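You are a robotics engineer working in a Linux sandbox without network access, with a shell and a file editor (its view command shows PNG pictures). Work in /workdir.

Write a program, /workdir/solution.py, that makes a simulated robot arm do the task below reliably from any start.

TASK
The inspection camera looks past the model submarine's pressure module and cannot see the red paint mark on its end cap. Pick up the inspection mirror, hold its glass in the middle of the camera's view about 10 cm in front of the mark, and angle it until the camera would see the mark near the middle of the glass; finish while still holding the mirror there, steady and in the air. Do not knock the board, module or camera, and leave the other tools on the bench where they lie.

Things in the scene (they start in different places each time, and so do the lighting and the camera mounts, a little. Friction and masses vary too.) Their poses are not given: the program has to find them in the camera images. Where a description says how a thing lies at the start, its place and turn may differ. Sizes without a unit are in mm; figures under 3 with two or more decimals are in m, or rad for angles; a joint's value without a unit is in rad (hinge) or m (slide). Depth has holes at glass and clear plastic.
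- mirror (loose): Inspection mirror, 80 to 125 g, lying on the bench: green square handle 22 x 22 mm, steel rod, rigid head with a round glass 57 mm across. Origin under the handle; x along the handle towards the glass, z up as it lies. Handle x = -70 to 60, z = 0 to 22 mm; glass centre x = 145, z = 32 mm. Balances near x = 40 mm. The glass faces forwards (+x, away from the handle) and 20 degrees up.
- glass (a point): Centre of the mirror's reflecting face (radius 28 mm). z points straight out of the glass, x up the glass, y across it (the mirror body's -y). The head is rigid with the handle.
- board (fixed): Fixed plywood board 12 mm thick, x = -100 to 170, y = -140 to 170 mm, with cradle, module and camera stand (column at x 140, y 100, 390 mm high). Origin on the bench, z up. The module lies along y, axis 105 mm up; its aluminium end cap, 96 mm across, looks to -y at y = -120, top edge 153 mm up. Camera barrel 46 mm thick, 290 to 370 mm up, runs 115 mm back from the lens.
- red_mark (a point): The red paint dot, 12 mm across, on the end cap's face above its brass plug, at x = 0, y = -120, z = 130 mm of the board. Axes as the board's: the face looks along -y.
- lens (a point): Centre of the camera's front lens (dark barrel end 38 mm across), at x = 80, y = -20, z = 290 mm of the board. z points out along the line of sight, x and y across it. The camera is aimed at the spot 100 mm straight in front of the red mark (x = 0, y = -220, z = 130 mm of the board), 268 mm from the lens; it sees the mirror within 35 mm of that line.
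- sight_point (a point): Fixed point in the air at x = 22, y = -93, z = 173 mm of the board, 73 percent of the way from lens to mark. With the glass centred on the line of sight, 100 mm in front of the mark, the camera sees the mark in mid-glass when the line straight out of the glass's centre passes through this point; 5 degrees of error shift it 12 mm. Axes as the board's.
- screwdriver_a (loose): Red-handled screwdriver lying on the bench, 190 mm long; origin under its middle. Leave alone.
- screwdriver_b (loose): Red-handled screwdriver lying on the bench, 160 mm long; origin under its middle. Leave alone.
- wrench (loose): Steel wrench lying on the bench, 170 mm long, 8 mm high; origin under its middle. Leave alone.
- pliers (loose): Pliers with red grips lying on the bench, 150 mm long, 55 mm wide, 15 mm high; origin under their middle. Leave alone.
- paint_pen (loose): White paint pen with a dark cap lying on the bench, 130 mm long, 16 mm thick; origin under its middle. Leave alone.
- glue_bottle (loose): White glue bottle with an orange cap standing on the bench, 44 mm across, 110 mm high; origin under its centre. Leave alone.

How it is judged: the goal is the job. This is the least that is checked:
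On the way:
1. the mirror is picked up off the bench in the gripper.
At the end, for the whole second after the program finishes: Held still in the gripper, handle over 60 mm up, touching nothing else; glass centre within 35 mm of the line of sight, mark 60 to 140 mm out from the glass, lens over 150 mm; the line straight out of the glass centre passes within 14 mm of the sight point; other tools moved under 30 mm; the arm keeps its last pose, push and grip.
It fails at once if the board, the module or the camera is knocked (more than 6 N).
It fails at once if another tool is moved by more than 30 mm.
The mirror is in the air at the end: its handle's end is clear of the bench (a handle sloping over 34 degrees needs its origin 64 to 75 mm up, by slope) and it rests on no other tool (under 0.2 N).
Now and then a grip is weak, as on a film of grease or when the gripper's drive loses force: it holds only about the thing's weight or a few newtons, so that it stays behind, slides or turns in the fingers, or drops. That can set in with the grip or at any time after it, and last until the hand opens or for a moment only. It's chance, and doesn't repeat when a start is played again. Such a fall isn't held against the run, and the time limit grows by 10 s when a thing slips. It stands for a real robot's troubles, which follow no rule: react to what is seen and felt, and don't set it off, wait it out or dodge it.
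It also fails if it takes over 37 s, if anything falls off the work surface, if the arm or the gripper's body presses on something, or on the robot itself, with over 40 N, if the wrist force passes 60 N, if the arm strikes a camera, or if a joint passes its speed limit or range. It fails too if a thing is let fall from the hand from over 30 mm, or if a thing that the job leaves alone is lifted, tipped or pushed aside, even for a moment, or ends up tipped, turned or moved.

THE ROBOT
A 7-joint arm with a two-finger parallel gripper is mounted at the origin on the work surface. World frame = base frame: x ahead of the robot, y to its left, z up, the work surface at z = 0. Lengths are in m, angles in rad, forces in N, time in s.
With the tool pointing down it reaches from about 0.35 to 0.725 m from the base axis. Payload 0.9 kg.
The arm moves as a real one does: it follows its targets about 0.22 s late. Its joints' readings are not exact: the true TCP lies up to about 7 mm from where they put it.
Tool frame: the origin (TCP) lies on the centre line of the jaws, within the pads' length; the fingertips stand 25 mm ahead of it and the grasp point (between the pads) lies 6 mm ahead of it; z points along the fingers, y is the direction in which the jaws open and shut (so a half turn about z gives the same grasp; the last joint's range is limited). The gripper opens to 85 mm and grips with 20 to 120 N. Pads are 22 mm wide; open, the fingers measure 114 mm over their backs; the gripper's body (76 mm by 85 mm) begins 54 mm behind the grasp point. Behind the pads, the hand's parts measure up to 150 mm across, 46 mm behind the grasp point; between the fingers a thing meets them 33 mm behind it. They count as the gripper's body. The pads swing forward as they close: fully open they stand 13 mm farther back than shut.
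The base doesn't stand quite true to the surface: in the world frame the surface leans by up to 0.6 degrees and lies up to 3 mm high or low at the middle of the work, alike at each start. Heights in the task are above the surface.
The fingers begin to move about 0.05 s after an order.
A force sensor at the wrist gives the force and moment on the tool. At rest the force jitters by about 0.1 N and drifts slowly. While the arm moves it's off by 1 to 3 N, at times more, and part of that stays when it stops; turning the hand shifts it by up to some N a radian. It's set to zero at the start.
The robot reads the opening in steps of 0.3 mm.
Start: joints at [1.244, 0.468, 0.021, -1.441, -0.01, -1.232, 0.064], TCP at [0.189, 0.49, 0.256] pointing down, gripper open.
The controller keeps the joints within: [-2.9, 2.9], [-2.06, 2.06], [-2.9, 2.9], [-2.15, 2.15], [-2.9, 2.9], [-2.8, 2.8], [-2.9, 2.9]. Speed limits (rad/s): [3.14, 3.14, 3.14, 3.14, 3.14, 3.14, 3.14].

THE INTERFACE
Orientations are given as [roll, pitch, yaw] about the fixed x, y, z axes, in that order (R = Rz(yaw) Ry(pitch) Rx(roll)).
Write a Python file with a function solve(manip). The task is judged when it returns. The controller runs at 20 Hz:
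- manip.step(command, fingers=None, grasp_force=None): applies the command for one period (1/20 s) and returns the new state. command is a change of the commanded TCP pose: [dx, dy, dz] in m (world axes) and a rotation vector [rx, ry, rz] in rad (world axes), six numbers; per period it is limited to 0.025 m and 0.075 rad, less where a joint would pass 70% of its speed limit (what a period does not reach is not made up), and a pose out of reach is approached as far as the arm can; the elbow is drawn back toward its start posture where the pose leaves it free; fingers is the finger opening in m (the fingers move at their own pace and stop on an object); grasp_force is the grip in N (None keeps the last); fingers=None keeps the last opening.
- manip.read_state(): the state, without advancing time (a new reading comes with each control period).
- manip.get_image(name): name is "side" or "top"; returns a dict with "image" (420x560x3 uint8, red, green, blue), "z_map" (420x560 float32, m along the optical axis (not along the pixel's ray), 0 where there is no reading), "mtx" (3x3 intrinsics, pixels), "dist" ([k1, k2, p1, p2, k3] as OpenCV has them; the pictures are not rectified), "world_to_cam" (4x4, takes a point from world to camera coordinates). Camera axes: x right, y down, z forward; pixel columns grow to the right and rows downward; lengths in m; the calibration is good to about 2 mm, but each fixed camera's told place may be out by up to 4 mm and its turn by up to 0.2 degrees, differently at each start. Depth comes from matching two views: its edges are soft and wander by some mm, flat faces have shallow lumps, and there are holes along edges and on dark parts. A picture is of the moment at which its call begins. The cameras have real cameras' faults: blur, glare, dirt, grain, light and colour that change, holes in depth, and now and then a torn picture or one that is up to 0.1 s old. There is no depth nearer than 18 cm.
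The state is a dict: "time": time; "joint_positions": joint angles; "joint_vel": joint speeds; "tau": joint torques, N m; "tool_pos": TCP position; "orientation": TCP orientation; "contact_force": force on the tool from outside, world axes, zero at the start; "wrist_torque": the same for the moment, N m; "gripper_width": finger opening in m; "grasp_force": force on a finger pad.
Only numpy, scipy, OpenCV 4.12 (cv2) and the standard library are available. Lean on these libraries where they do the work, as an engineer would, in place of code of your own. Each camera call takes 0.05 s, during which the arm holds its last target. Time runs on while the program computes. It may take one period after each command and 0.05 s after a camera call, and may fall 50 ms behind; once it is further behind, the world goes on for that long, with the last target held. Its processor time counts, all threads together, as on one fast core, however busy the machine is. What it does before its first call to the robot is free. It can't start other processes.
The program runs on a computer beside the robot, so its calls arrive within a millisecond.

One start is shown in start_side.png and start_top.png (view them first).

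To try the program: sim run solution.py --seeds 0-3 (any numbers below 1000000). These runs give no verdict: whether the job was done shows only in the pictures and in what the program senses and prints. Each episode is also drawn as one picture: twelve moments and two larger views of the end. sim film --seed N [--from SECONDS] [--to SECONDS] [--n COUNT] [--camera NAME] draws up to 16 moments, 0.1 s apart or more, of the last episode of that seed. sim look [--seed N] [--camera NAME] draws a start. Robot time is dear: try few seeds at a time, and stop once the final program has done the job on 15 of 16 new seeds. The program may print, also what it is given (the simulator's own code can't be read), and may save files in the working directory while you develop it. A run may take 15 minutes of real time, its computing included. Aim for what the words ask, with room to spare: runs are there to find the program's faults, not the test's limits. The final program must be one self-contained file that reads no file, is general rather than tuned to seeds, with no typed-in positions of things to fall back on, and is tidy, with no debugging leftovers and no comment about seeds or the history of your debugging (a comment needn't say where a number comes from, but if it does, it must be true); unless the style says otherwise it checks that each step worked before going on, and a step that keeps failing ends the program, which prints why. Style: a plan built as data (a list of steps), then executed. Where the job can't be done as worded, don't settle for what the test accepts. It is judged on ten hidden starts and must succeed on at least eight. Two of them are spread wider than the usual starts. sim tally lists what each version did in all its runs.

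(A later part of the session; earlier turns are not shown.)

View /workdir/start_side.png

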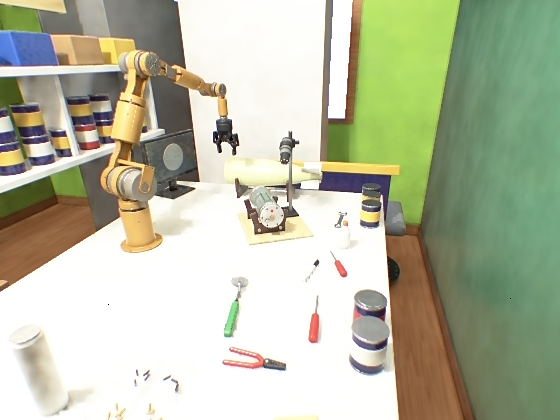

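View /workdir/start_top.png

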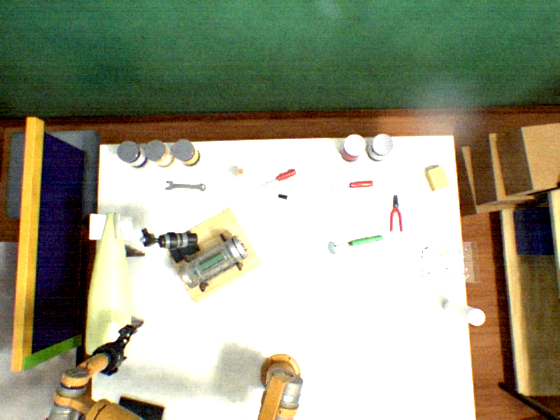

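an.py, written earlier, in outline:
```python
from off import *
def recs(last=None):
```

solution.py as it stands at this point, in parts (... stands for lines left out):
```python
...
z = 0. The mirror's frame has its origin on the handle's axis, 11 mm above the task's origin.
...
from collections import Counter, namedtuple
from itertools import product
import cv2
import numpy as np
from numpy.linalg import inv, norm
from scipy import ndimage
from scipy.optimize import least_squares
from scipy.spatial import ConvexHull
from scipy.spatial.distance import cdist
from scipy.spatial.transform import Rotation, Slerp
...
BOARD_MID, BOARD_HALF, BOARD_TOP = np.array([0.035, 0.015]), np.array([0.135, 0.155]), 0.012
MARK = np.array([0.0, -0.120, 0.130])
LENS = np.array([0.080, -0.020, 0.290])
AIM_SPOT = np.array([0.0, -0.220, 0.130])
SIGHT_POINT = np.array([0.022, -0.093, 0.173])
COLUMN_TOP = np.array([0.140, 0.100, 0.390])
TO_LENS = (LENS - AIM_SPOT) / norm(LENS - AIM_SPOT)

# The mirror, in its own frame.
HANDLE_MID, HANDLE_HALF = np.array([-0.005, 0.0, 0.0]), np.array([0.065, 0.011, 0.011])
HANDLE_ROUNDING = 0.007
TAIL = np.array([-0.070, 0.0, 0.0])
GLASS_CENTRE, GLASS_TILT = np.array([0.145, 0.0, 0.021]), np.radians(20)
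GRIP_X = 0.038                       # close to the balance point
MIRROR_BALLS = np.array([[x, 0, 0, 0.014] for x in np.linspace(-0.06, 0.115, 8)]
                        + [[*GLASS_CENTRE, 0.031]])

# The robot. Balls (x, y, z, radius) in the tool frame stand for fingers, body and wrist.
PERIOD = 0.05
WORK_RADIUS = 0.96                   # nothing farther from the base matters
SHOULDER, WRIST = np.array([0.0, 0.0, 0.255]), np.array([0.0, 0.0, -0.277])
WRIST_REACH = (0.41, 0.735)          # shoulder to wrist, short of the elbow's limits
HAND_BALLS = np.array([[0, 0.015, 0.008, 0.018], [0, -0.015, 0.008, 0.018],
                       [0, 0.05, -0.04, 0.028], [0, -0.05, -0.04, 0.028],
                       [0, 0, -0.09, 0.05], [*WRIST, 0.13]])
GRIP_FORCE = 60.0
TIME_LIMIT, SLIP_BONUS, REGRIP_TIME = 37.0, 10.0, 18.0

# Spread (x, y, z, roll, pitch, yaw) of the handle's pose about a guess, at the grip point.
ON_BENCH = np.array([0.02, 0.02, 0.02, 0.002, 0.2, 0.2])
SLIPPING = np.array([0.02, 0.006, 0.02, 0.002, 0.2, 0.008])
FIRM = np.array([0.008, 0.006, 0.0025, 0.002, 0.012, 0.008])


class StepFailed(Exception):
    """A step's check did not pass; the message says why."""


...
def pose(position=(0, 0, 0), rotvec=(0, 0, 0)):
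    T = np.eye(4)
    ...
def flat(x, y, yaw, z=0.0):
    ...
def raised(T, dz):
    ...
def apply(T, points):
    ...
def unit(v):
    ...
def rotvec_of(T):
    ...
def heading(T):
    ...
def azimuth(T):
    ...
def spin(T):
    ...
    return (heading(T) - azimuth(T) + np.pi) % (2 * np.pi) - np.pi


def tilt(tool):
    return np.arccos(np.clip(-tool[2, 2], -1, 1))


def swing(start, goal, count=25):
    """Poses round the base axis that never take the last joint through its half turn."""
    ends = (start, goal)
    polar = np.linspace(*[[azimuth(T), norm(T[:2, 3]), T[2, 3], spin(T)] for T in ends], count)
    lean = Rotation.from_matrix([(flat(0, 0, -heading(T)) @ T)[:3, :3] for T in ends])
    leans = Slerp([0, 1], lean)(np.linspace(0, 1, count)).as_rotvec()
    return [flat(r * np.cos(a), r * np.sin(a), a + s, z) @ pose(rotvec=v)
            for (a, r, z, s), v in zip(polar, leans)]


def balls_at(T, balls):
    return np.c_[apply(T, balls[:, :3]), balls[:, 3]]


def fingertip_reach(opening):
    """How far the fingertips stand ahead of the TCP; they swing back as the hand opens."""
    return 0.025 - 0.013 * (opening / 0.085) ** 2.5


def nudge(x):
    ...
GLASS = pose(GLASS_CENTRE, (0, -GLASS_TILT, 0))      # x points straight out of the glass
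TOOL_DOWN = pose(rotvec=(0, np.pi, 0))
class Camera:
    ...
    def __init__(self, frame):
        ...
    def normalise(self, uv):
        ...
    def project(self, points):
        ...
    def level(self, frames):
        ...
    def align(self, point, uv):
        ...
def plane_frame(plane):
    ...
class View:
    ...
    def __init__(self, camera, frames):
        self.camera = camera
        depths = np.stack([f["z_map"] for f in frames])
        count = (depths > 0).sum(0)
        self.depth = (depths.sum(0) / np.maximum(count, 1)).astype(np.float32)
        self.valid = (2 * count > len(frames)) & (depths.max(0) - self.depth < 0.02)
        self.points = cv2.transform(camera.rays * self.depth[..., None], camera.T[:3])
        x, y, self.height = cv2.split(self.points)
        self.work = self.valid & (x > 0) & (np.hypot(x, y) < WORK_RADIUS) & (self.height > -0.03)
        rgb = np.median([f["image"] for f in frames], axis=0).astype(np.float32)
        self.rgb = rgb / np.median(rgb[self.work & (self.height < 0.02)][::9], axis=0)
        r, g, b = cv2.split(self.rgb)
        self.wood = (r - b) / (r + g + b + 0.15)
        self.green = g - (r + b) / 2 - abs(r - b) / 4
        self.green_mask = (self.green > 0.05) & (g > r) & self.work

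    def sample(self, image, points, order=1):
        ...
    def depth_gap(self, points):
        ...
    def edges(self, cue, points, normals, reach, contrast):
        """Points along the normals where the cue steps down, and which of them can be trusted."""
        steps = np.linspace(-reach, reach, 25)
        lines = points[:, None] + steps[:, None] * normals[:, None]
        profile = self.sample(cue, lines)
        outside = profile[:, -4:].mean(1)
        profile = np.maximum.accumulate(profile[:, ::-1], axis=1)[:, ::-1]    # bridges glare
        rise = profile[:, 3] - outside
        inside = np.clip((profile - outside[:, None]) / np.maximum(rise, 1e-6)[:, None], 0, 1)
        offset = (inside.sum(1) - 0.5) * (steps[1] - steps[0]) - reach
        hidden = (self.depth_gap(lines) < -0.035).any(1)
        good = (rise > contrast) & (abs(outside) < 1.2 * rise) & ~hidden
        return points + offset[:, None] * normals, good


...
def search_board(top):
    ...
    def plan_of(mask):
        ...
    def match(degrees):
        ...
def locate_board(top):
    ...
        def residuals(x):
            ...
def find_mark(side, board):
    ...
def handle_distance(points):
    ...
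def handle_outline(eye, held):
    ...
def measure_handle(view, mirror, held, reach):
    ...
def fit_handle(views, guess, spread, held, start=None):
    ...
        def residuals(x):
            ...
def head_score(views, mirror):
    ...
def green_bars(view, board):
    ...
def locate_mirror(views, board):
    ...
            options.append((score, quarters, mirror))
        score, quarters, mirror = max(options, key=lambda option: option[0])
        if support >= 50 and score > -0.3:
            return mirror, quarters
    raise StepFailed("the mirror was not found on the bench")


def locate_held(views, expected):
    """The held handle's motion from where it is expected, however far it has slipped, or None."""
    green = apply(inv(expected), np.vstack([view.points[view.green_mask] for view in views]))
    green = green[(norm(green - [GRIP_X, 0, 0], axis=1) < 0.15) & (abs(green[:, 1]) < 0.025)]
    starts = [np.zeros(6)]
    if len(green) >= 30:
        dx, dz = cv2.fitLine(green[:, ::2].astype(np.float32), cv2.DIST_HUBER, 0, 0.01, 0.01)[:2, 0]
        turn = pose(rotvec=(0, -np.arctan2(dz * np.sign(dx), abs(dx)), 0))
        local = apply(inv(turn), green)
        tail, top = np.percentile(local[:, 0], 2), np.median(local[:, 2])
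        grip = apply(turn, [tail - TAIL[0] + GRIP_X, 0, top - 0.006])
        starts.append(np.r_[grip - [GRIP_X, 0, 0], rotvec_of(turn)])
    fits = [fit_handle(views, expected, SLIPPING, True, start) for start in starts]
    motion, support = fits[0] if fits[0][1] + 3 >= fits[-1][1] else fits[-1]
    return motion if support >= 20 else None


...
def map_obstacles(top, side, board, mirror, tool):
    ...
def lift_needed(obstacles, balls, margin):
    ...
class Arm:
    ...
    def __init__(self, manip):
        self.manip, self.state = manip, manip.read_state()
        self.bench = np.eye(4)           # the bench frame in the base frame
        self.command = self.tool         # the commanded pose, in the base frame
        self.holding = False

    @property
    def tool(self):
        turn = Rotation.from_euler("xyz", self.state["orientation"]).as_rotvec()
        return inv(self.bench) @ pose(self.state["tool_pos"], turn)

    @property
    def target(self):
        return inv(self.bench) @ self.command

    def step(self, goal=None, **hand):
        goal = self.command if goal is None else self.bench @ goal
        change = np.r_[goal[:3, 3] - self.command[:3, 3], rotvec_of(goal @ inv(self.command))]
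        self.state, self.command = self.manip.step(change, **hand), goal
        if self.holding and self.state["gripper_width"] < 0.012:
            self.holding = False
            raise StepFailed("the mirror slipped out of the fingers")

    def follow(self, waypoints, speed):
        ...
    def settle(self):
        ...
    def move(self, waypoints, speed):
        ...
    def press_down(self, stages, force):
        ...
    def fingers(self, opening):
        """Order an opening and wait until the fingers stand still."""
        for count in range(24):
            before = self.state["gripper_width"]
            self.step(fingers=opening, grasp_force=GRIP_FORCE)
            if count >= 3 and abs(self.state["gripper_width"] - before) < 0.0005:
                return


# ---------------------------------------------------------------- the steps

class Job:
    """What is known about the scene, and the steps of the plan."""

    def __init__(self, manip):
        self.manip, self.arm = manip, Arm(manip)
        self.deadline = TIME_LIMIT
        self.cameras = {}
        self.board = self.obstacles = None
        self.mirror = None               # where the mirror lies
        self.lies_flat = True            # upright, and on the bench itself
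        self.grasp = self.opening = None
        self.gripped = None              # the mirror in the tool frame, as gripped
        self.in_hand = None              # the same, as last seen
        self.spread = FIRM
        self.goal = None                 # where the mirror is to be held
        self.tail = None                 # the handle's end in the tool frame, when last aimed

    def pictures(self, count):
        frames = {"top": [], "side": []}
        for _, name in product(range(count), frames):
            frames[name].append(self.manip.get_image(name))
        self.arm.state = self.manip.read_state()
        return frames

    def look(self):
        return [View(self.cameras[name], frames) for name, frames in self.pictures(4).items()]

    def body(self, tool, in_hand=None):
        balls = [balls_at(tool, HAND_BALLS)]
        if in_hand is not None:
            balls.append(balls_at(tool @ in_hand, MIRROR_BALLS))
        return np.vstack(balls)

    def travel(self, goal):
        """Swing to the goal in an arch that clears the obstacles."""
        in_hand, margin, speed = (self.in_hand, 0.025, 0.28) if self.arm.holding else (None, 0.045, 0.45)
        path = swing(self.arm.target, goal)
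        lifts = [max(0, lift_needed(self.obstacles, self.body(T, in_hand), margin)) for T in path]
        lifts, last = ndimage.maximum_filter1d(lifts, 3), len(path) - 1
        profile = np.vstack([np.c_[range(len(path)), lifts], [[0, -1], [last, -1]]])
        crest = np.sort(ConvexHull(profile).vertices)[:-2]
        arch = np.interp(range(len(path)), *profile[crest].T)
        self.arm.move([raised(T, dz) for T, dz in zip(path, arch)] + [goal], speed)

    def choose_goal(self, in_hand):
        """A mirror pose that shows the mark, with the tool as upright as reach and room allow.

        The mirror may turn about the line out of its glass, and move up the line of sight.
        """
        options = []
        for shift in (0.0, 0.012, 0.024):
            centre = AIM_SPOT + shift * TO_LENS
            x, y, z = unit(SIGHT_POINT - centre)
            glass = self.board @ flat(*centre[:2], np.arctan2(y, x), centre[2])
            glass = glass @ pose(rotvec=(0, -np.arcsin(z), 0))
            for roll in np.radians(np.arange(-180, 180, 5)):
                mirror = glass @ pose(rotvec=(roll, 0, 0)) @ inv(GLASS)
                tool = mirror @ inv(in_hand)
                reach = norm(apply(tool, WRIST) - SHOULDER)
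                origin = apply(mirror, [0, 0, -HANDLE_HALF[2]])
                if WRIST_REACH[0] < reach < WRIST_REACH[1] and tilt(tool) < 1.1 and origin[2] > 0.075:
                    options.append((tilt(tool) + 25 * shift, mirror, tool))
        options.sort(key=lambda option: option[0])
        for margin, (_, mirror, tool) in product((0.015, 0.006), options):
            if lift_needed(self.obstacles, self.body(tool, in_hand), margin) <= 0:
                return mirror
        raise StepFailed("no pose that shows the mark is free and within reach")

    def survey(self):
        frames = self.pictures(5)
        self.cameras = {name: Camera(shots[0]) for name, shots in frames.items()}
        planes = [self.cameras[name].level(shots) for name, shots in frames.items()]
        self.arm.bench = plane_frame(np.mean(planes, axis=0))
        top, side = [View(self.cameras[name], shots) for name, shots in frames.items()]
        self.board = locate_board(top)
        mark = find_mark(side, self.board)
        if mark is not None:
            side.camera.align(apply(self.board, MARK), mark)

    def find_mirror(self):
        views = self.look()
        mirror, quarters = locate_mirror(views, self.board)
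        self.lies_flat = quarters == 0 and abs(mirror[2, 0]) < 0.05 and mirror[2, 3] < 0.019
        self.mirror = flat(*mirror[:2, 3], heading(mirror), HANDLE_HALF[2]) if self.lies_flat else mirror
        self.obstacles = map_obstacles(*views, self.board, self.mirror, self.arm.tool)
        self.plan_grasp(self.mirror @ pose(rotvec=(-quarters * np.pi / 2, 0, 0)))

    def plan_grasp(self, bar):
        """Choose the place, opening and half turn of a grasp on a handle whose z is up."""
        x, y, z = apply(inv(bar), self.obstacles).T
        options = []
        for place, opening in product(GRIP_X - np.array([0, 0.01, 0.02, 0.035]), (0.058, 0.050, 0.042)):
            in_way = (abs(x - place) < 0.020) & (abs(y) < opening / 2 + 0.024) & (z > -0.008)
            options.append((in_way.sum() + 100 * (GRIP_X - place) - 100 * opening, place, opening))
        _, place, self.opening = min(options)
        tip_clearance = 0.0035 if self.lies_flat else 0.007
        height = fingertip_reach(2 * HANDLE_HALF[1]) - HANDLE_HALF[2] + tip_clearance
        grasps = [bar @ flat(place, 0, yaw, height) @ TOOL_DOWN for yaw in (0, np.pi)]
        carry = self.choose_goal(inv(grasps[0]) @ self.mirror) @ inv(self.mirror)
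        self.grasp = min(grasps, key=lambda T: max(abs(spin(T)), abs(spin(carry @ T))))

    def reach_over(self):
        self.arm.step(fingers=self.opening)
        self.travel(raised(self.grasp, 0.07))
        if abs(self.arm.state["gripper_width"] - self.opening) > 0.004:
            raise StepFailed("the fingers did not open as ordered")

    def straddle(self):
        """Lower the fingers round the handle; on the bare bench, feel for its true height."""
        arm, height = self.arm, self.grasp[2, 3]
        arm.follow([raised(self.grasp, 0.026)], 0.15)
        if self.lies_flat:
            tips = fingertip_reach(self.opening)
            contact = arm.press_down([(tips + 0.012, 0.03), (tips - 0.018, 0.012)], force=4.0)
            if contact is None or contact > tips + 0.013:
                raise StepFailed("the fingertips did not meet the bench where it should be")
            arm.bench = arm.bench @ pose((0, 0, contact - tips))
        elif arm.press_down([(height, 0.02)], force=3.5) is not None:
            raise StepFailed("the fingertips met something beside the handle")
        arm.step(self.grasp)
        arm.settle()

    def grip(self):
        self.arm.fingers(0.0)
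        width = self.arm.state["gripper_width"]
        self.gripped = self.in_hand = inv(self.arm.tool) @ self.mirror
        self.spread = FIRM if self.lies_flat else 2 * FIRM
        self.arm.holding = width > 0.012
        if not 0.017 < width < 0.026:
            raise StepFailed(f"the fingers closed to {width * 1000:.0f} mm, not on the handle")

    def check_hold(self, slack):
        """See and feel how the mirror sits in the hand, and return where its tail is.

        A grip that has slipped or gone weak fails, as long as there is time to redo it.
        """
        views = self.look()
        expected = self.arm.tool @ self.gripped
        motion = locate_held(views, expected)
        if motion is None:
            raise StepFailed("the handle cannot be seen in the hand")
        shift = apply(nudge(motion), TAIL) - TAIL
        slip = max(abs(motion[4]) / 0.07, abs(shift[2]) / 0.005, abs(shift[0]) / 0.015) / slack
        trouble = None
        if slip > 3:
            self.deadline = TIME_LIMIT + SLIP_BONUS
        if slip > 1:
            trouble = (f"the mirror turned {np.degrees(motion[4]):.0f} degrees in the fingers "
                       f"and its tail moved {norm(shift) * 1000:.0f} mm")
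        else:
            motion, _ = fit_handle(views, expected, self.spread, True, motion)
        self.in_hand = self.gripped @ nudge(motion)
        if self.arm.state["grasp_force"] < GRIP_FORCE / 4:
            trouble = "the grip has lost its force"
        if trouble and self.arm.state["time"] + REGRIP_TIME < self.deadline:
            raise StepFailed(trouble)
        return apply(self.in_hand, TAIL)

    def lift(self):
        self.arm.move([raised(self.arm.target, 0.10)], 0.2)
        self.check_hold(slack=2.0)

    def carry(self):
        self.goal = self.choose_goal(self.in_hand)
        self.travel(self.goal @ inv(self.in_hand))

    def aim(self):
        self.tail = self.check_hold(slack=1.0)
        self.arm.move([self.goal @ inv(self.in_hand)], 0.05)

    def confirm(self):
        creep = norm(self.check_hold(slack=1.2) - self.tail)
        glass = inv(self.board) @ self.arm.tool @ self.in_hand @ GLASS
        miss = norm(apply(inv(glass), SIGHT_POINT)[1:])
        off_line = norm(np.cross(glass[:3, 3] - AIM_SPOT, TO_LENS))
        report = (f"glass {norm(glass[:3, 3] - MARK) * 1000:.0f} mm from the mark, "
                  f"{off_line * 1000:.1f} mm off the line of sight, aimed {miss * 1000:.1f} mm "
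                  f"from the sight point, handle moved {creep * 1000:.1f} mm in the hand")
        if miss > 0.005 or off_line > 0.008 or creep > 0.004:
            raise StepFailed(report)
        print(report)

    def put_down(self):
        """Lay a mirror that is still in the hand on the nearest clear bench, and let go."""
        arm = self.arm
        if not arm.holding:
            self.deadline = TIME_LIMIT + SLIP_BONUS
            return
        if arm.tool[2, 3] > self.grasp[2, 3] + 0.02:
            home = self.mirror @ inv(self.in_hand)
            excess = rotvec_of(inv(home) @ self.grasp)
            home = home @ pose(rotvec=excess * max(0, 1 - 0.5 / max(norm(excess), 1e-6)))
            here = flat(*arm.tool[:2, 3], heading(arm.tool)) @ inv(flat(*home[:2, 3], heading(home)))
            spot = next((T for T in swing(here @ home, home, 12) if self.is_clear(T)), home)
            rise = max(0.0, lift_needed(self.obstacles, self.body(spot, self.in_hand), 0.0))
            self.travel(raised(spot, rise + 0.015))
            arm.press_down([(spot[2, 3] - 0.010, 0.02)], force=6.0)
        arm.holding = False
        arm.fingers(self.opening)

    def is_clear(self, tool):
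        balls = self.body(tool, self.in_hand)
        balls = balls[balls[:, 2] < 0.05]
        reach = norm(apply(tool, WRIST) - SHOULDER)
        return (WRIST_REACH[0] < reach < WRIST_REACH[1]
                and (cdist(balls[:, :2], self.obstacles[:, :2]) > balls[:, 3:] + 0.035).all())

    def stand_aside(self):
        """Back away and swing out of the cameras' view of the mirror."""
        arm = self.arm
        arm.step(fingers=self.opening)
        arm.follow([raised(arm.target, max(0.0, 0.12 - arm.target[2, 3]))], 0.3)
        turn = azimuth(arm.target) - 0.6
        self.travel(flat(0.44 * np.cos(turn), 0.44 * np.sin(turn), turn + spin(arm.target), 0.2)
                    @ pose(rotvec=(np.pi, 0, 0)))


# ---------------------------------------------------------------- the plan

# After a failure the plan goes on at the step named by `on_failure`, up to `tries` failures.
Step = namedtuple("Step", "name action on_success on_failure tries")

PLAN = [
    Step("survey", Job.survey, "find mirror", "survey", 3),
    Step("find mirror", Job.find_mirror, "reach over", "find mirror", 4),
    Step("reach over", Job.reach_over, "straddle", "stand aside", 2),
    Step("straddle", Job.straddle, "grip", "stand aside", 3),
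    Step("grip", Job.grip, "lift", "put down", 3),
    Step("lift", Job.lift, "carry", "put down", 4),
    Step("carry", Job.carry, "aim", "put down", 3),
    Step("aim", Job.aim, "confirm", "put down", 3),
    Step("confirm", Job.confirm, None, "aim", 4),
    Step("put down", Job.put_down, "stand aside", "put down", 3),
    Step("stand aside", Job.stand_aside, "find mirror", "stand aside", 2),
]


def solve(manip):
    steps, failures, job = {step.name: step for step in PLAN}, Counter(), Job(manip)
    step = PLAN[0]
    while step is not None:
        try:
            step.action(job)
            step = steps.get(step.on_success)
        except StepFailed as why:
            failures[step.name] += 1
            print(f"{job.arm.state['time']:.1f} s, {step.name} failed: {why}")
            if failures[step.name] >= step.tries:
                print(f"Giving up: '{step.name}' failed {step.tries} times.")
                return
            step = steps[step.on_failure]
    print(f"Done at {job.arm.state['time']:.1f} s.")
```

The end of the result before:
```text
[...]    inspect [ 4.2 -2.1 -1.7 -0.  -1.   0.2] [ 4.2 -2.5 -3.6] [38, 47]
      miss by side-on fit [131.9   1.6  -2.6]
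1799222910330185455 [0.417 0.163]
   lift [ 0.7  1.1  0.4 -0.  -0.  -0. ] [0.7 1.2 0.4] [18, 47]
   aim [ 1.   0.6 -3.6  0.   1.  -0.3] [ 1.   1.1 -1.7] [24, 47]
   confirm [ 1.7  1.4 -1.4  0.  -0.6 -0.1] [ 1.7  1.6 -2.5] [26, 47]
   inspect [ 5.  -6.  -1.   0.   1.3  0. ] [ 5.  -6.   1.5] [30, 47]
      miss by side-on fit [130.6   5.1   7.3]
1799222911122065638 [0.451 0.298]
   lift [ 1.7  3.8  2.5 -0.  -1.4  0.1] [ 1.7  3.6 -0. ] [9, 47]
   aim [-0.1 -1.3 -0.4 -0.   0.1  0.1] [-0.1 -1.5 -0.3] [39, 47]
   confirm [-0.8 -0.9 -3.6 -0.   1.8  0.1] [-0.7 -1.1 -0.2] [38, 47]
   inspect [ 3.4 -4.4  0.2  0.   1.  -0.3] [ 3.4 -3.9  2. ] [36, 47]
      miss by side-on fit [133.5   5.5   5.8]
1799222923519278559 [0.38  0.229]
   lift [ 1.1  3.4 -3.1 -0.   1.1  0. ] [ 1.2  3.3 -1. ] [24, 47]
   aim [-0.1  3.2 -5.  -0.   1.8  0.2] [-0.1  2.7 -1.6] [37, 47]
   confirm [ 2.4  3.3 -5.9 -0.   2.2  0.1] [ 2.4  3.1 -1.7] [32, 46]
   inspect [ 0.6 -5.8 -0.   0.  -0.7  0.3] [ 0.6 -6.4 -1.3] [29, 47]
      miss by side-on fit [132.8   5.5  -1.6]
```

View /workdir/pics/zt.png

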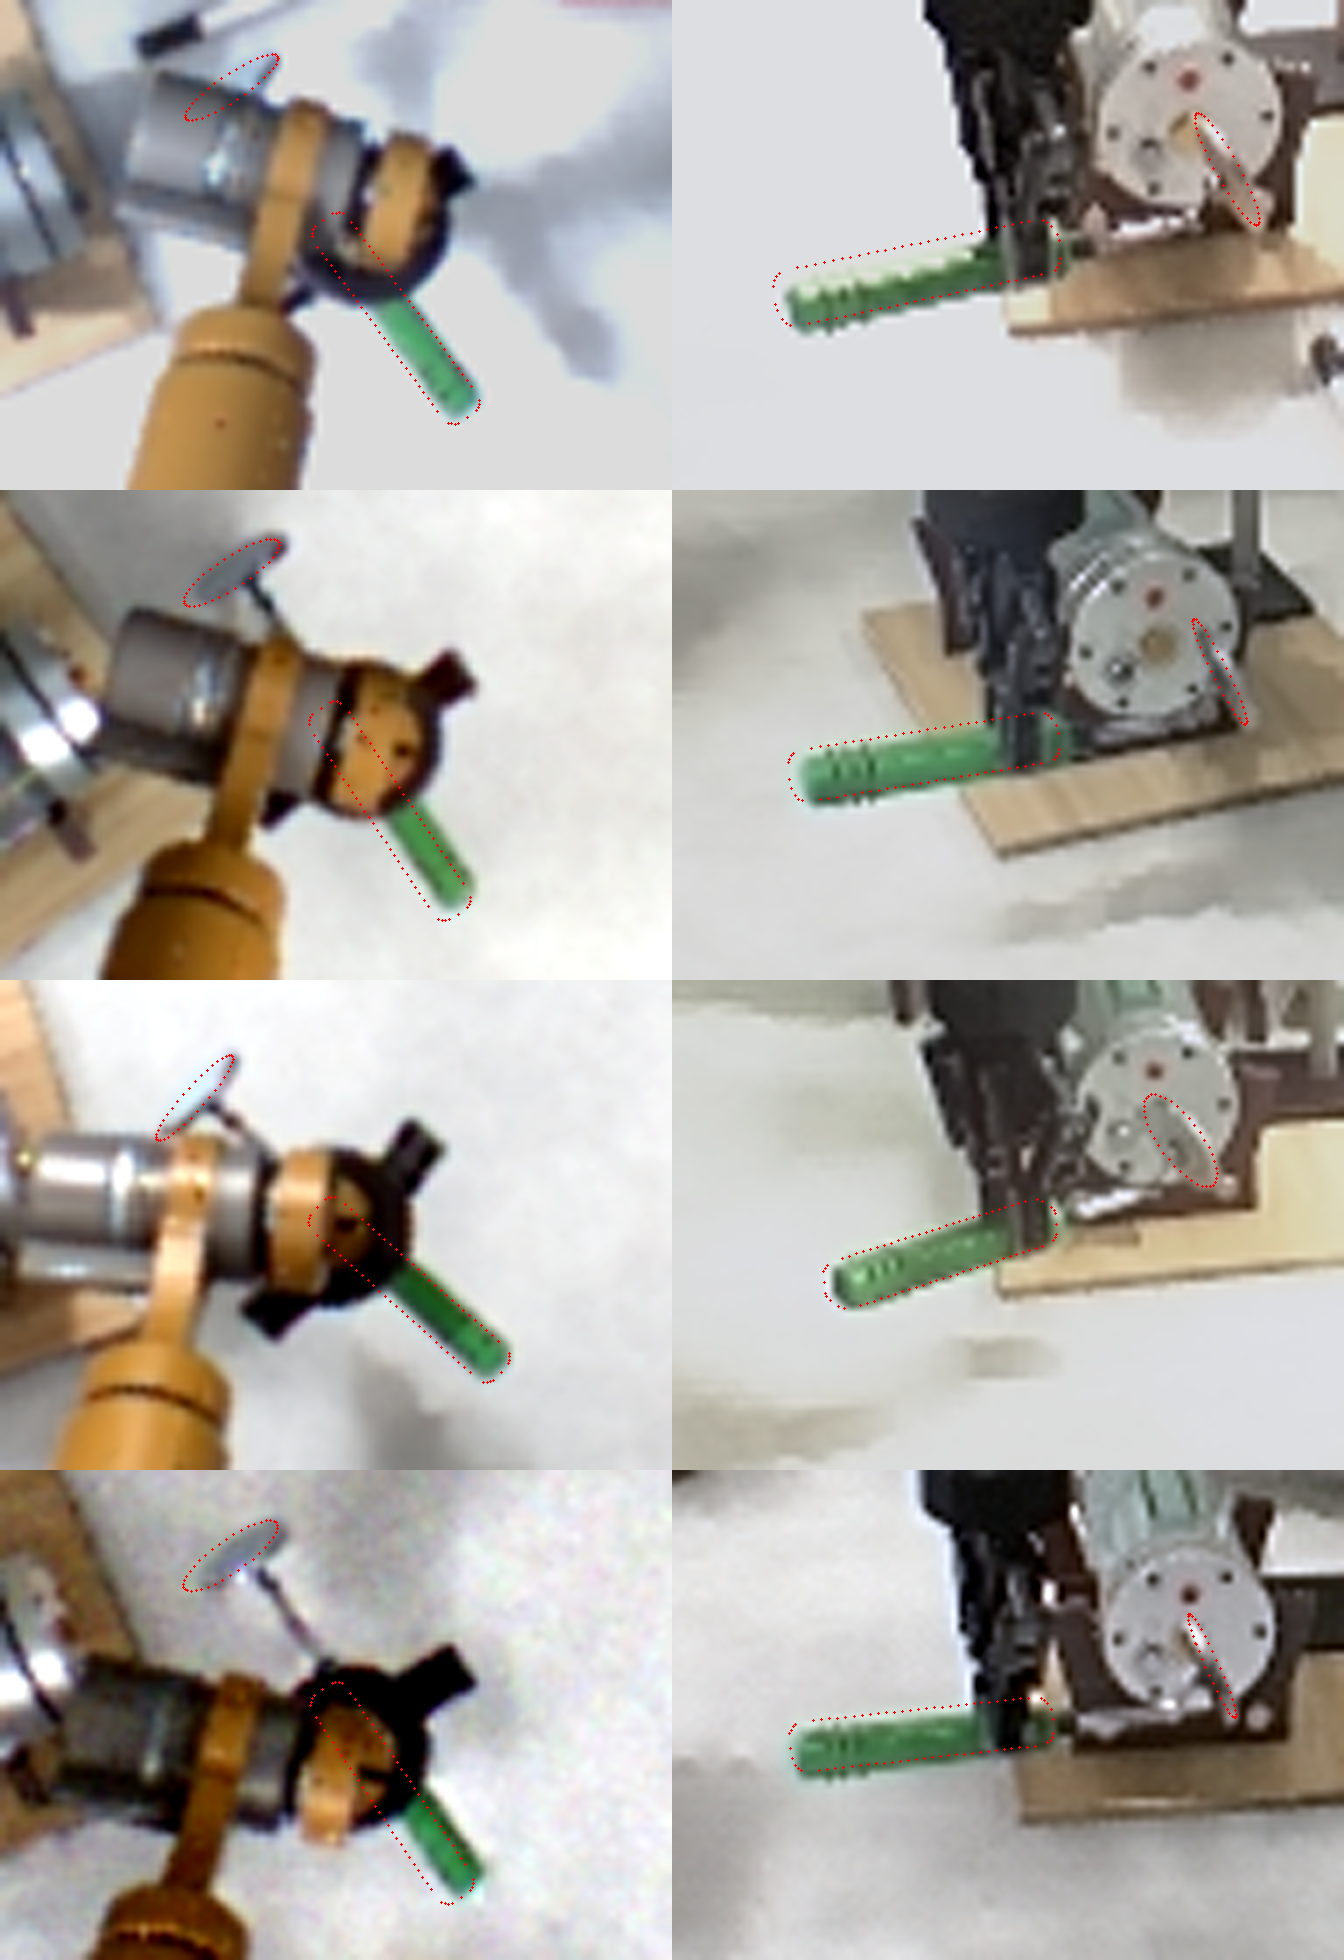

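```bash
cd /workdir; cat > t2.py <<'E'
from an import *
import solution as S
orig=S.handle_outline
def ho(eye,held):
    P,N=orig(eye,held)
    ray=unit(eye-HANDLE_MID)
    if held and abs(ray[1])<-LIM*ray[0] and ray[2]<.8:
        n=unit(np.array([ray[2],0,-ray[0]]))
        p=HANDLE_MID+np.array([1,0,1])*(HANDLE_HALF-HANDLE_ROUNDING)+HANDLE_ROUNDING*n
        ys=np.linspace(-.003,.003,6)[:,None]*[0,1,0]-[0,.006*ray[1],0]
        P=np.vstack([P,p+ys]);N=np.vstack([N,np.tile(n,(6,1))])
    return P,N
rows=[]
for r in recs():
    j=Job(Fake(r['looks'][0]));j.survey()
    for l in r['looks']:
        if l['step'] in('aim','confirm','lift'):
            j.arm.state=l['state'];j.arm.bench=l['bench'];V=views(j,l);E=j.arm.tool@r['gripped']
            S.handle_outline=orig;m=locate_held(V,E);S.handle_outline=ho;LIM=.35;m2=locate_held(V,E)
            ray=unit(apply(inv(E),V[1].camera.T[:3,3]))
            print(l['step'],round(ray[1]/ray[0],2),fm(m),fm(m2))
            if l['step']=='aim':
              for v in V:
                M=E@nudge(m2);u,w=v.camera.project(apply(M,[-.01,0,0])).astype(int)-25
                im=cv2.resize(np.clip(v.rgb[w:w+50,u:u+50,::-1]*220,0,255).astype(np.uint8),None,fx=9,fy=9,interpolation=cv2.INTER_CUBIC)
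                d=measure_handle(v,M,True,.01)
                for pts,c in((apply(M,d[0]),(255,0,0)),(d[1],(0,0,255))):
                    for p in (v.camera.project(pts)-[u,w]+.5)*9: cv2.circle(im,tuple(p.astype(int)),1,c,-1)
                rows.append(im)
cv2.imwrite('pics/zt.png',np.vstack([np.hstack(rows[::2]),np.hstack(rows[1::2])]))
E
python3 t2.py
```

View /workdir/pics/zt.png

```text
lift 1.06 [-0.2 -2.3 -1.2  0.   1.3  0.1] [-0.2 -2.3 -1.2  0.   1.3  0.1]
aim -0.02 [-2.7 -0.3 -0.4 -0.   2.7 -0.2] [-2.7 -0.3 -0.  -0.   2.4 -0.2]
confirm -0.02 [-2.9 -0.3  1.4 -0.   1.8 -0.2] [-2.9 -0.3  1.2 -0.   2.  -0.2]
lift 0.09 [ 0.7  1.1  0.4 -0.  -0.  -0. ] [ 0.7  1.1 -0.1 -0.   0.4 -0. ]
aim -0.22 [ 1.   0.6 -3.6  0.   1.  -0.3] [ 0.7  0.1 -6.4  0.   3.1 -0.4]
confirm -0.22 [ 1.7  1.4 -1.4  0.  -0.6 -0.1] [ 1.5  0.8 -4.4  0.   1.7 -0.3]
lift -0.75 [ 1.7  3.8  2.5 -0.  -1.4  0.1] [ 1.7  3.8  2.5 -0.  -1.4  0.1]
aim 0.05 [-0.1 -1.3 -0.4 -0.   0.1  0.1] [-0.1 -1.3  1.5 -0.  -1.3  0.1]
confirm 0.05 [-0.8 -0.9 -3.6 -0.   1.8  0.1] [-0.7 -0.9 -0.4  0.  -0.5  0.1]
lift 0.03 [ 1.1  3.4 -3.1 -0.   1.1  0. ] [ 1.2  3.4 -2.  -0.   0.3  0. ]
aim 0.06 [-0.1  3.2 -5.  -0.   1.8  0.2] [ 0.2  3.  -2.6 -0.   0.1  0.2]
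confirm 0.06 [ 2.4  3.3 -5.9 -0.   2.2  0.1] [ 2.6  3.2 -2.8  0.   0.   0. ]
```

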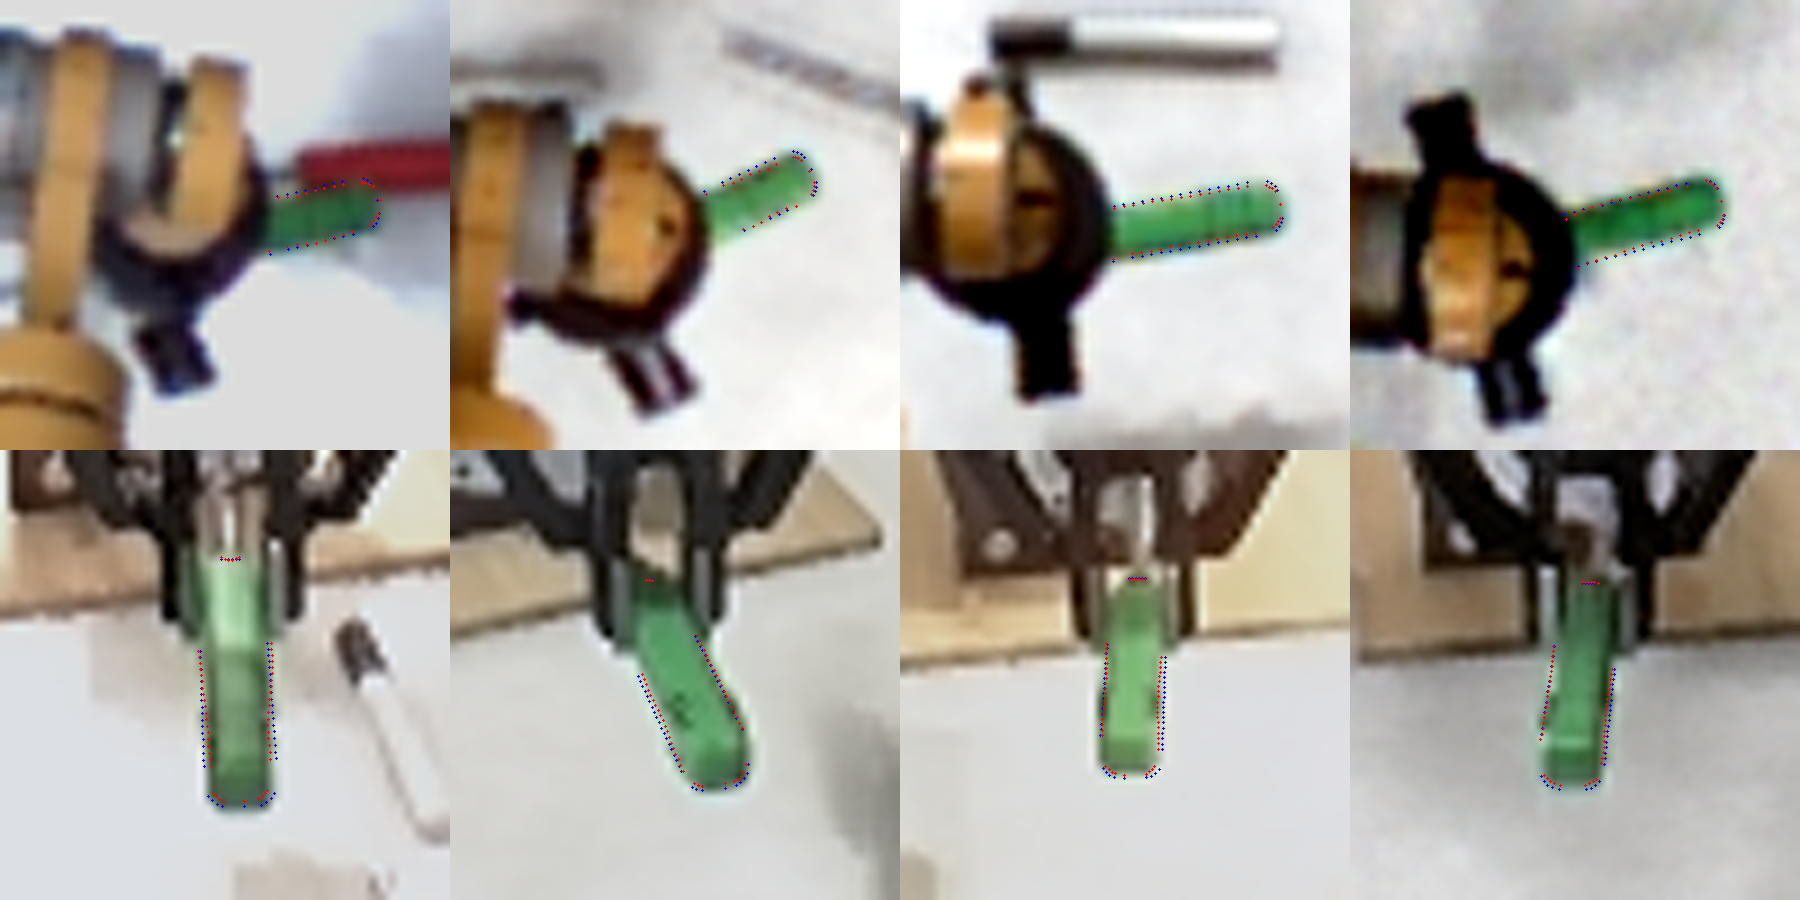

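```bash
cd /workdir; cat > t2.py <<'E'
from an import *
import types
src=open('solution.py').read()
R=list(recs());D=load()
for name,reps in dict(base=[],sat=[("np.maximum(rise, 1e-6)[:, None]","np.maximum(rise*(.6 if cue is self.green else 1), 1e-6)[:, None]")],
   norm=[("        self.green_mask = (self.green > 0.05) & (g > r) & self.work\n","        self.green_mask = (self.green > 0.05) & (g > r) & self.work\n        self.green=self.green/(g+.3)\n")],
   both=[("        self.green_mask = (self.green > 0.05) & (g > r) & self.work\n","        self.green_mask = (self.green > 0.05) & (g > r) & self.work\n        self.green=self.green/(g+.3)\n"),("np.maximum(rise, 1e-6)[:, None]","np.maximum(rise*(.7 if cue is self.green else 1), 1e-6)[:, None]")]).items():
    s=src
    for a,b in reps: assert a in s; s=s.replace(a,b)
    S=types.ModuleType('S');exec(s,S.__dict__);o=[];b=[]
    for r in R:
        j=S.Job(Fake(r['looks'][0]));j.survey()
        for l in r['looks']:
            if l['step'] in('aim','confirm'):
                j.arm.state=l['state'];j.arm.bench=l['bench'];V=[S.View(j.cameras[n],l[n]) for n in j.cameras];m=S.locate_held(V,j.arm.tool@r['gripped'])
                o.append([np.degrees(m[4]),m[0]*1e3,(apply(nudge(m),TAIL))[2]*1e3])
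    for d in D+[r['looks'][0] for r in R]:
        j=S.Job(Fake(d));j.survey();M,q=S.locate_mirror(j.look(),j.board);b.append([np.degrees(M[2,0]),M[2,3]*1e3-11])
    print(name);print(np.round(o,1).T);print(np.round(b,1).T)
E
python3 t2.py
```

```text
base
[[ 2.7  1.8  1.  -0.6  0.1  1.8  1.8  2.2]
 [-2.7 -2.9  1.   1.7 -0.1 -0.8 -0.1  2.4]
 [ 4.7  4.8 -1.7 -2.5 -0.3 -0.2 -1.6 -1.7]]
[[-0.5  0.1 -0.6 -1.3 -0.5 -0.3 -0.5 -1.8  0.7 -1.9]
 [-1.9  1.  -2.3 -2.1 -1.7 -4.1 -1.7 -1.4  3.2 -0.4]]
sat
[[ 2.8  1.7  0.9 -0.7 -0.6  1.6  1.8  2. ]
 [-3.2 -3.6  0.7  1.4 -0.5 -1.2 -1.   1.6]
 [ 5.1  5.2 -1.6 -2.5 -0.9 -0.2 -1.1 -1.7]]
[[-0.5  0.3 -1.2 -0.9 -0.5 -0.2 -0.5 -1.7  0.8 -1.6]
 [-1.9  1.1 -2.4 -2.2 -1.7 -4.  -1.7 -1.3  3.2 -0.2]]
norm
[[ 3.1  2.3  0.9 -0.6  0.9  2.1  2.7  3. ]
 [-3.  -3.2  0.9  1.5  0.2 -0.6  0.1  1.7]
 [ 5.4  5.6 -1.6 -2.5  0.7  0.3 -0.5 -0.6]]
[[-0.6  0.1 -0.9 -1.1 -0.4 -0.2 -0.4 -1.7  0.7 -1.7]
 [-2.   0.6 -2.7 -2.1 -1.8 -4.1 -1.8 -2.   2.8 -0.7]]
both
[[ 3.   2.1  0.7 -0.8  0.3  1.8  2.5  2.6]
 [-3.4 -3.8  0.7  1.3 -0.2 -0.9 -0.5  1.1]
 [ 5.4  5.6 -1.6 -2.5  0.3  0.2 -0.6 -0.7]]
[[-0.5  0.2 -1.2 -0.8 -0.4 -0.2 -0.4 -1.5  0.7 -1.4]
 [-1.9  0.8 -2.8 -2.1 -1.8 -4.1 -1.8 -1.9  2.8 -0.6]]
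```

```bash
cd /workdir; cat > e2.py <<'E'
exec(open('ed.py').read())
rep("GLASS_CENTRE, GLASS_TILT = np.array([0.145, 0.0, 0.021]), np.radians(20)\n","GLASS_CENTRE, GLASS_TILT, HEAD_RADIUS = np.array([0.145, 0.0, 0.021]), np.radians(20), 0.030\n")
rep("[[*GLASS_CENTRE, 0.031]]","[[*GLASS_CENTRE, HEAD_RADIUS]]")
rep("37.0, 10.0, 18.0","37.0, 10.0, 19.0")
rep("FIRM = np.array([0.008, 0.006, 0.0025, 0.002, 0.012, 0.008])","FIRM = np.array([0.008, 0.006, 0.0025, 0.002, 0.010, 0.008])")
between("def swing(","def balls_at",'''def wrist_reach(tool):
    return norm(apply(tool, WRIST) - SHOULDER)


def swing(start, goal, count=25, bow=0.0):
    """Poses round the base axis, bowed inwards, that keep the last joint off its half turn."""
    ends, share = (start, goal), np.linspace(0, 1, count)
    polar = np.linspace(*[[azimuth(T), norm(T[:2, 3]), T[2, 3], spin(T)] for T in ends], count)
    polar[:, 1] -= bow * np.sin(np.pi * share)
    lean = Rotation.from_matrix([(flat(0, 0, -heading(T)) @ T)[:3, :3] for T in ends])
    return [flat(r * np.cos(a), r * np.sin(a), a + s, z) @ pose(rotvec=v)
            for (a, r, z, s), v in zip(polar, Slerp([0, 1], lean)(share).as_rotvec())]


''')
rep('''def locate_held(''','''def rest_on_bench(mirror, quarters):
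    """The mirror at this place, rolled by the quarter turns and lying on the bare bench."""
    roll = pose(rotvec=(quarters * np.pi / 2, 0, 0))
    angles = np.radians(np.arange(0, 360, 5))
    rim = apply(roll @ GLASS, HEAD_RADIUS * np.c_[0 * angles, np.cos(angles), np.sin(angles)])
    heel = TAIL - [0, 0, HANDLE_HALF[2]]
    x, _, z = (rim - heel).T
    rolled = pose(rotvec=(0, min(0.0, np.arctan2(z, x).min()), 0))
    return flat(*mirror[:2, 3], heading(mirror), -apply(rolled, heel)[2]) @ rolled @ roll


def locate_held(''')
# arm
rep("        self.holding = False\n\n    @property\n    def tool","        self.least_width = None          # while holding: a narrower opening means a slip\n\n    @property\n    def tool")
rep('''        if self.holding and self.state["gripper_width"] < 0.012:
            self.holding = False
            raise StepFailed("the mirror slipped out of the fingers")
''','''        self.check_width()

    def check_width(self):
        if self.holding and self.state["gripper_width"] < self.least_width:
            raise StepFailed("the handle slipped out of the fingers")
''')
rep('''    def step(self, goal=None''','''    @property
    def holding(self):
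        return self.least_width is not None

    def step(self, goal=None''')
between("class Job:","# ---------------------------------------------------------------- the plan",'''class Job:
    """What is known about the scene, and the steps of the plan."""

    def __init__(self, manip):
        self.manip, self.arm = manip, Arm(manip)
        self.deadline = TIME_LIMIT
        self.cameras = {}
        self.board = self.obstacles = None
        self.bench_doubt = 0.012         # how far the bench may be above where it is thought to be
        self.home = None                 # where the mirror lay at the start
        self.mirror = None               # where it lay when last found
        self.quarters = 0                # quarter turns by which it had rolled over
        self.on_bench = True             # False if it lay on something else
        self.grasp = self.opening = None
        self.gripped = None              # the mirror in the tool frame, as gripped
        self.in_hand = None              # the same, as last seen
        self.in_sight = False            # whether that last look found it
        self.goal = None                 # where the mirror is to be held
        self.tail = None                 # the handle's end in the tool frame, when last aimed

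    # Helpers of the steps.

    def time_left(self):
        return self.deadline - self.arm.state["time"]

    def pictures(self, count):
        frames = {"top": [], "side": []}
        for _, name in product(range(count), frames):
            frames[name].append(self.manip.get_image(name))
        self.arm.state = self.manip.read_state()
        return frames

    def look(self):
        return [View(self.cameras[name], frames) for name, frames in self.pictures(4).items()]

    def travel(self, goal):
        """Swing to the goal by the shortest route that clears the obstacles and stays in reach."""
        holding = self.arm.holding
        in_hand, margin, speed = (self.in_hand, 0.025, 0.28) if holding else (None, 0.045, 0.45)

        def route(bow):
            path = swing(self.arm.target, goal, bow=bow)
            lifts = [max(0, lift_needed(self.obstacles, body(T, in_hand), margin)) for T in path]
            profile = np.vstack([list(enumerate(ndimage.maximum_filter1d(lifts, 3))),
                                 [[0, -1], [len(path) - 1, -1]]])
            crest = profile[np.sort(ConvexHull(profile).vertices)[:-2]]
            return [*map(raised, path, np.interp(range(len(path)), *crest.T)), goal]

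        def cost(path):
            reach = np.array([wrist_reach(T) for T in path])
            length = norm(np.diff([T[:3, 3] for T in [self.arm.target, *path]], axis=0), axis=1).sum()
            return length + 3 * abs(reach - np.clip(reach, *WRIST_REACH)).sum()

        self.arm.move(min(map(route, (0.0, 0.07, 0.14)), key=cost), speed)

    def choose_goal(self, in_hand):
        """A mirror pose that shows the mark, with the tool as upright as reach and room allow.

        The mirror may turn about the line out of its glass, and move up the line of sight.
        """
        options = []
        for shift in (0.0, 0.012, 0.024):
            centre = AIM_SPOT + shift * TO_LENS
            x, y, z = unit(SIGHT_POINT - centre)
            glass = self.board @ flat(*centre[:2], np.arctan2(y, x), centre[2])
            glass = glass @ pose(rotvec=(0, -np.arcsin(z), 0))
            for roll in np.radians(np.arange(-180, 180, 5)):
                mirror = glass @ pose(rotvec=(roll, 0, 0)) @ inv(GLASS)
                tool = mirror @ inv(in_hand)
                underside = apply(mirror, [0, 0, -HANDLE_HALF[2]])
                if in_reach(tool) and tilt(tool) < 1.1 and underside[2] > 0.075:
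                    options.append((tilt(tool) + 25 * shift, mirror, tool))
        options.sort(key=lambda option: option[0])
        for margin, (_, mirror, tool) in product((0.015, 0.006), options):
            if lift_needed(self.obstacles, body(tool, in_hand), margin) <= 0:
                return mirror
        raise StepFailed("no pose that shows the mark is free and within reach")

    def choose_grasp(self):
        """The place on the handle, opening and half turn that leave the hand most room."""
        bar = self.mirror @ pose(rotvec=(-self.quarters * np.pi / 2, 0, 0))
        tip_clearance = 0.0035 if self.on_bench else 0.007
        height = fingertip_reach(2 * HANDLE_HALF[1]) - HANDLE_HALF[2] + tip_clearance
        x, y, z = apply(inv(bar), self.obstacles).T
        options = []
        for back, opening in product((0, 0.01, 0.02, 0.035, 0.05), (0.058, 0.050, 0.042)):
            grasp = bar @ pose((GRIP_X - back, 0, height)) @ TOOL_DOWN
            tips = apply(inv(self.board) @ grasp, [[0, side * (opening / 2 + 0.008), 0.025] for side in (-1, 1)])
            on_board = (abs(tips[:, :2] - BOARD_MID) < BOARD_HALF + 0.012).all(1) & (tips[:, 2] < BOARD_TOP)
            if not on_board.any() and lift_needed(self.obstacles, body(grasp)[2:], 0.005) <= 0:
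                in_way = (abs(x - GRIP_X + back) < 0.020) & (abs(y) < opening / 2 + 0.024) & (z > -0.008)
                options.append((in_way.sum() + 100 * (back - opening), opening, grasp))
        if not options:
            raise StepFailed("there is no room for the hand round the handle")
        _, self.opening, grasp = min(options, key=lambda option: option[0])
        carry = self.choose_goal(inv(grasp) @ self.mirror) @ inv(self.mirror)
        self.grasp = min((grasp, grasp @ flat(0, 0, np.pi)),
                         key=lambda T: max(abs(spin(T)), abs(spin(carry @ T))))

    def see_in_hand(self, slack):
        """Update the mirror's pose in the hand. Returns its slip in units of what sight can tell."""
        views, tool = self.look(), self.arm.tool
        motion = locate_held(views, tool @ self.gripped)
        self.in_sight = motion is not None
        if not self.in_sight:
            return np.inf
        doubt = (1 if self.on_bench else 2) * (1 + 1.5 * np.sin(tilt(tool)))
        along, *across = apply(nudge(motion), TAIL) - TAIL
        up = across[1 - self.quarters % 2]
        slip = max(norm(motion[4:]) / 0.075, abs(up) / 0.006 / doubt, abs(along) / 0.016)
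        if slip < 2:
            spread = FIRM * [1, 1, doubt, 1, 1, 1] * max(1, slip ** 3) ** np.array([1, 0, 1, 0, 1, 0])
            motion, _ = fit_handle(views, tool @ self.gripped, spread, True, motion)
        self.in_hand = self.gripped @ nudge(motion)
        return slip / slack

    def check_hold(self, slack):
        """Fail if the grip has slipped or gone weak, as long as there is time to redo it."""
        slip = self.see_in_hand(slack)
        self.arm.check_width()
        if not self.in_sight:
            raise StepFailed("the handle cannot be seen in the hand")
        if slip > 2:
            self.deadline = TIME_LIMIT + SLIP_BONUS
        if self.time_left() > REGRIP_TIME:
            if slip > 1:
                raise StepFailed("the mirror has shifted in the fingers")
            if self.arm.state["grasp_force"] < GRIP_FORCE / 4:
                raise StepFailed("the grip has lost its force")

    def clear_spot(self):
        """A tool pose that lays the held mirror on clear bench, between here and its first place."""
        home = rest_on_bench(self.home, self.quarters)
        tool = home @ inv(self.in_hand)
        lean = np.cross(tool[:3, 2], [0, 0, -1])
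        if tilt(tool) > 0.5:             # the bench has to level the mirror the rest of the way
            tool[:3, :3] = pose(rotvec=unit(lean) * (tilt(tool) - 0.5))[:3, :3] @ tool[:3, :3]
        here = flat(*self.arm.tool[:2, 3], heading(self.arm.tool)) @ inv(flat(*tool[:2, 3], heading(tool)))
        for spot in swing(here @ tool, tool, count=12):
            low = np.array([ball for ball in body(spot, self.in_hand) if ball[2] < 0.06])
            if in_reach(spot) and (cdist(low[:, :2], self.obstacles[:, :2]) > low[:, 3:] + 0.035).all():
                return spot
        return tool

    # The steps.

    def survey(self):
        """Level the cameras on the bench, find the board and tie the side camera to the mark."""
        frames = self.pictures(5)
        self.cameras = {name: Camera(shots[0]) for name, shots in frames.items()}
        planes = [self.cameras[name].level(shots) for name, shots in frames.items()]
        self.arm.bench = plane_frame(np.mean(planes, axis=0))
        top, side = [View(self.cameras[name], shots) for name, shots in frames.items()]
        self.board = locate_board(top)
        mark = find_mark(side, self.board)
        if mark is not None:
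            side.camera.align(apply(self.board, MARK), mark)

    def find_mirror(self):
        views = self.look()
        seen, self.quarters = locate_mirror(views, self.board)
        resting = rest_on_bench(seen, self.quarters)
        self.on_bench = self.home is None or (abs(seen - resting)[2, [0, 3]] < [0.05, 0.007]).all()
        self.mirror = resting if self.on_bench else seen
        self.obstacles = map_obstacles(*views, self.board, self.mirror, self.arm.tool)
        self.choose_grasp()
        if self.home is None:
            self.home = self.mirror

    def reach_over(self):
        self.arm.step(fingers=self.opening)
        self.travel(raised(self.grasp, 0.07))
        if abs(self.arm.state["gripper_width"] - self.opening) > 0.004:
            raise StepFailed("the fingers did not open as ordered")

    def straddle(self):
        """Lower the fingers round the handle; by an upright one, feel for the bench's true height."""
        arm = self.arm
        arm.follow([raised(self.grasp, 0.026)], 0.15)
        if self.on_bench and self.quarters == 0:
            tips = fingertip_reach(self.opening)
            contact = arm.press_down([(tips + self.bench_doubt, 0.03), (tips - 0.018, 0.012)], force=4.0)
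            if contact is None or contact > tips + self.bench_doubt + 0.001:
                self.bench_doubt = 0.012
                raise StepFailed("the fingertips did not meet the bench where it should be")
            arm.bench, self.bench_doubt = arm.bench @ pose((0, 0, contact - tips)), 0.005
        elif arm.press_down([(self.grasp[2, 3], 0.02)], force=3.5) is not None:
            raise StepFailed("the fingertips met something beside the handle")
        arm.step(self.grasp)
        arm.settle()

    def grip(self):
        width = self.arm.fingers(0.0)
        self.gripped = self.in_hand = inv(self.arm.tool) @ self.mirror
        if not 0.017 < width < 0.026:
            raise StepFailed(f"the fingers closed to {width * 1000:.0f} mm, not on the handle")
        self.arm.least_width = 0.016

    def lift(self):
        self.arm.move([raised(self.arm.target, 0.10)], 0.2)
        self.check_hold(slack=1.7)

    def carry(self):
        self.goal = self.choose_goal(self.in_hand)
        self.travel(self.goal @ inv(self.in_hand))

    def aim(self):
        """Look at the handle beside the board and correct the tool's pose by what is seen."""
        self.check_hold(slack=1.0)
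        self.tail = apply(self.in_hand, TAIL)
        tool = self.goal @ inv(self.in_hand)
        if norm(tool[:3, 3] - self.arm.target[:3, 3]) < 0.02:
            self.arm.move([tool], 0.05)
        else:
            self.carry()

    def confirm(self):
        self.check_hold(slack=1.2)
        creep = norm(apply(self.in_hand, TAIL) - self.tail)
        glass = inv(self.board) @ self.arm.tool @ self.in_hand @ GLASS
        miss = norm(apply(inv(glass), SIGHT_POINT)[1:])
        off_line = norm(np.cross(glass[:3, 3] - AIM_SPOT, TO_LENS))
        report = (f"glass {norm(glass[:3, 3] - MARK) * 1000:.0f} mm from the mark, "
                  f"{off_line * 1000:.1f} mm off the line of sight, aimed {miss * 1000:.1f} mm "
                  f"from the sight point, handle moved {creep * 1000:.1f} mm between looks")
        if miss > 0.005 or off_line > 0.008 or creep > 0.004:
            raise StepFailed(report)
        print(report)

    def put_down(self):
        """Lay a mirror that is still in the hand on the bench, and let go."""
        arm = self.arm
        was_held, arm.least_width = arm.holding, None
        width = arm.fingers(0.0)
        if was_held and width < 0.016:
            self.deadline = TIME_LIMIT + SLIP_BONUS
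        if width > 0.003 and arm.tool[2, 3] > self.grasp[2, 3] + 0.01:
            arm.least_width = 0.003      # it may be hanging by its rod
            spot = self.clear_spot()
            if self.in_sight and width > 0.016:
                hover = 0.015 + max(0.0, lift_needed(self.obstacles, body(spot, self.in_hand), 0.0))
            else:
                hover = max(0.015, arm.target[2, 3] - spot[2, 3])
            self.travel(raised(spot, hover))
            arm.press_down([(spot[2, 3] + 0.015, 0.04), (spot[2, 3] - 0.008, 0.018)], force=6.0)
            arm.least_width = None
        if arm.fingers(self.opening) < self.opening - 0.004:
            raise StepFailed("the fingers did not open")

    def stand_aside(self):
        """Back away and swing out of the cameras' view of the mirror."""
        arm = self.arm
        arm.follow([raised(arm.target, max(0.0, 0.12 - arm.target[2, 3]))], 0.3)
        turn = azimuth(arm.target) - 0.6
        self.travel(flat(0.44 * np.cos(turn), 0.44 * np.sin(turn), turn + spin(arm.target), 0.2)
                    @ pose(rotvec=(np.pi, 0, 0)))


''')
rep('''def swing(''','''def in_reach(tool):
    return WRIST_REACH[0] < wrist_reach(tool) < WRIST_REACH[1]


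def swing(''')
rep('''def fingertip_reach(''','''def body(tool, in_hand=None):
    """Balls that enclose the hand and, if its pose in the hand is given, the mirror."""
    hand = balls_at(tool, HAND_BALLS)
    return hand if in_hand is None else np.vstack([hand, balls_at(tool @ in_hand, MIRROR_BALLS)])


def fingertip_reach(''')
rep('''        """Order an opening and wait until the fingers stand still."""''','''        """Order an opening, wait until the fingers stand still and return their opening."""''')
rep('''< 0.0005:
                return
''','''< 0.0005:
                break
        return self.state["gripper_width"]
''')
rep('''    while step is not None:
        try:''','''    while step is not None:
        if job.time_left() < 2.5:
            print(f"Giving up: no time is left for '{step.name}'.")
            return
        try:''')
open('solution.py','w').write(s)
E
python3 e2.py; grep -n "lies_flat" *.py | cut -c1-60
```

```text
dev.py:548:        self.lies_flat = True            # uprigh
dev.py:621:        self.lies_flat = quarters == 0 and abs(mi
dev.py:622:        self.mirror = flat(*mirror[:2, 3], headin
dev.py:634:        tip_clearance = 0.0035 if self.lies_flat 
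dev.py:650:        if self.lies_flat:
dev.py:665:        self.spread = FIRM if self.lies_flat else
dev.py:815:        if st.name=='find mirror': print('   boar
off.py:15:    print(round(t1-t,2),round(t2-t1,2),'board',j.b
wrap.py:25:        if st.name=='find mirror': print('   boar
```

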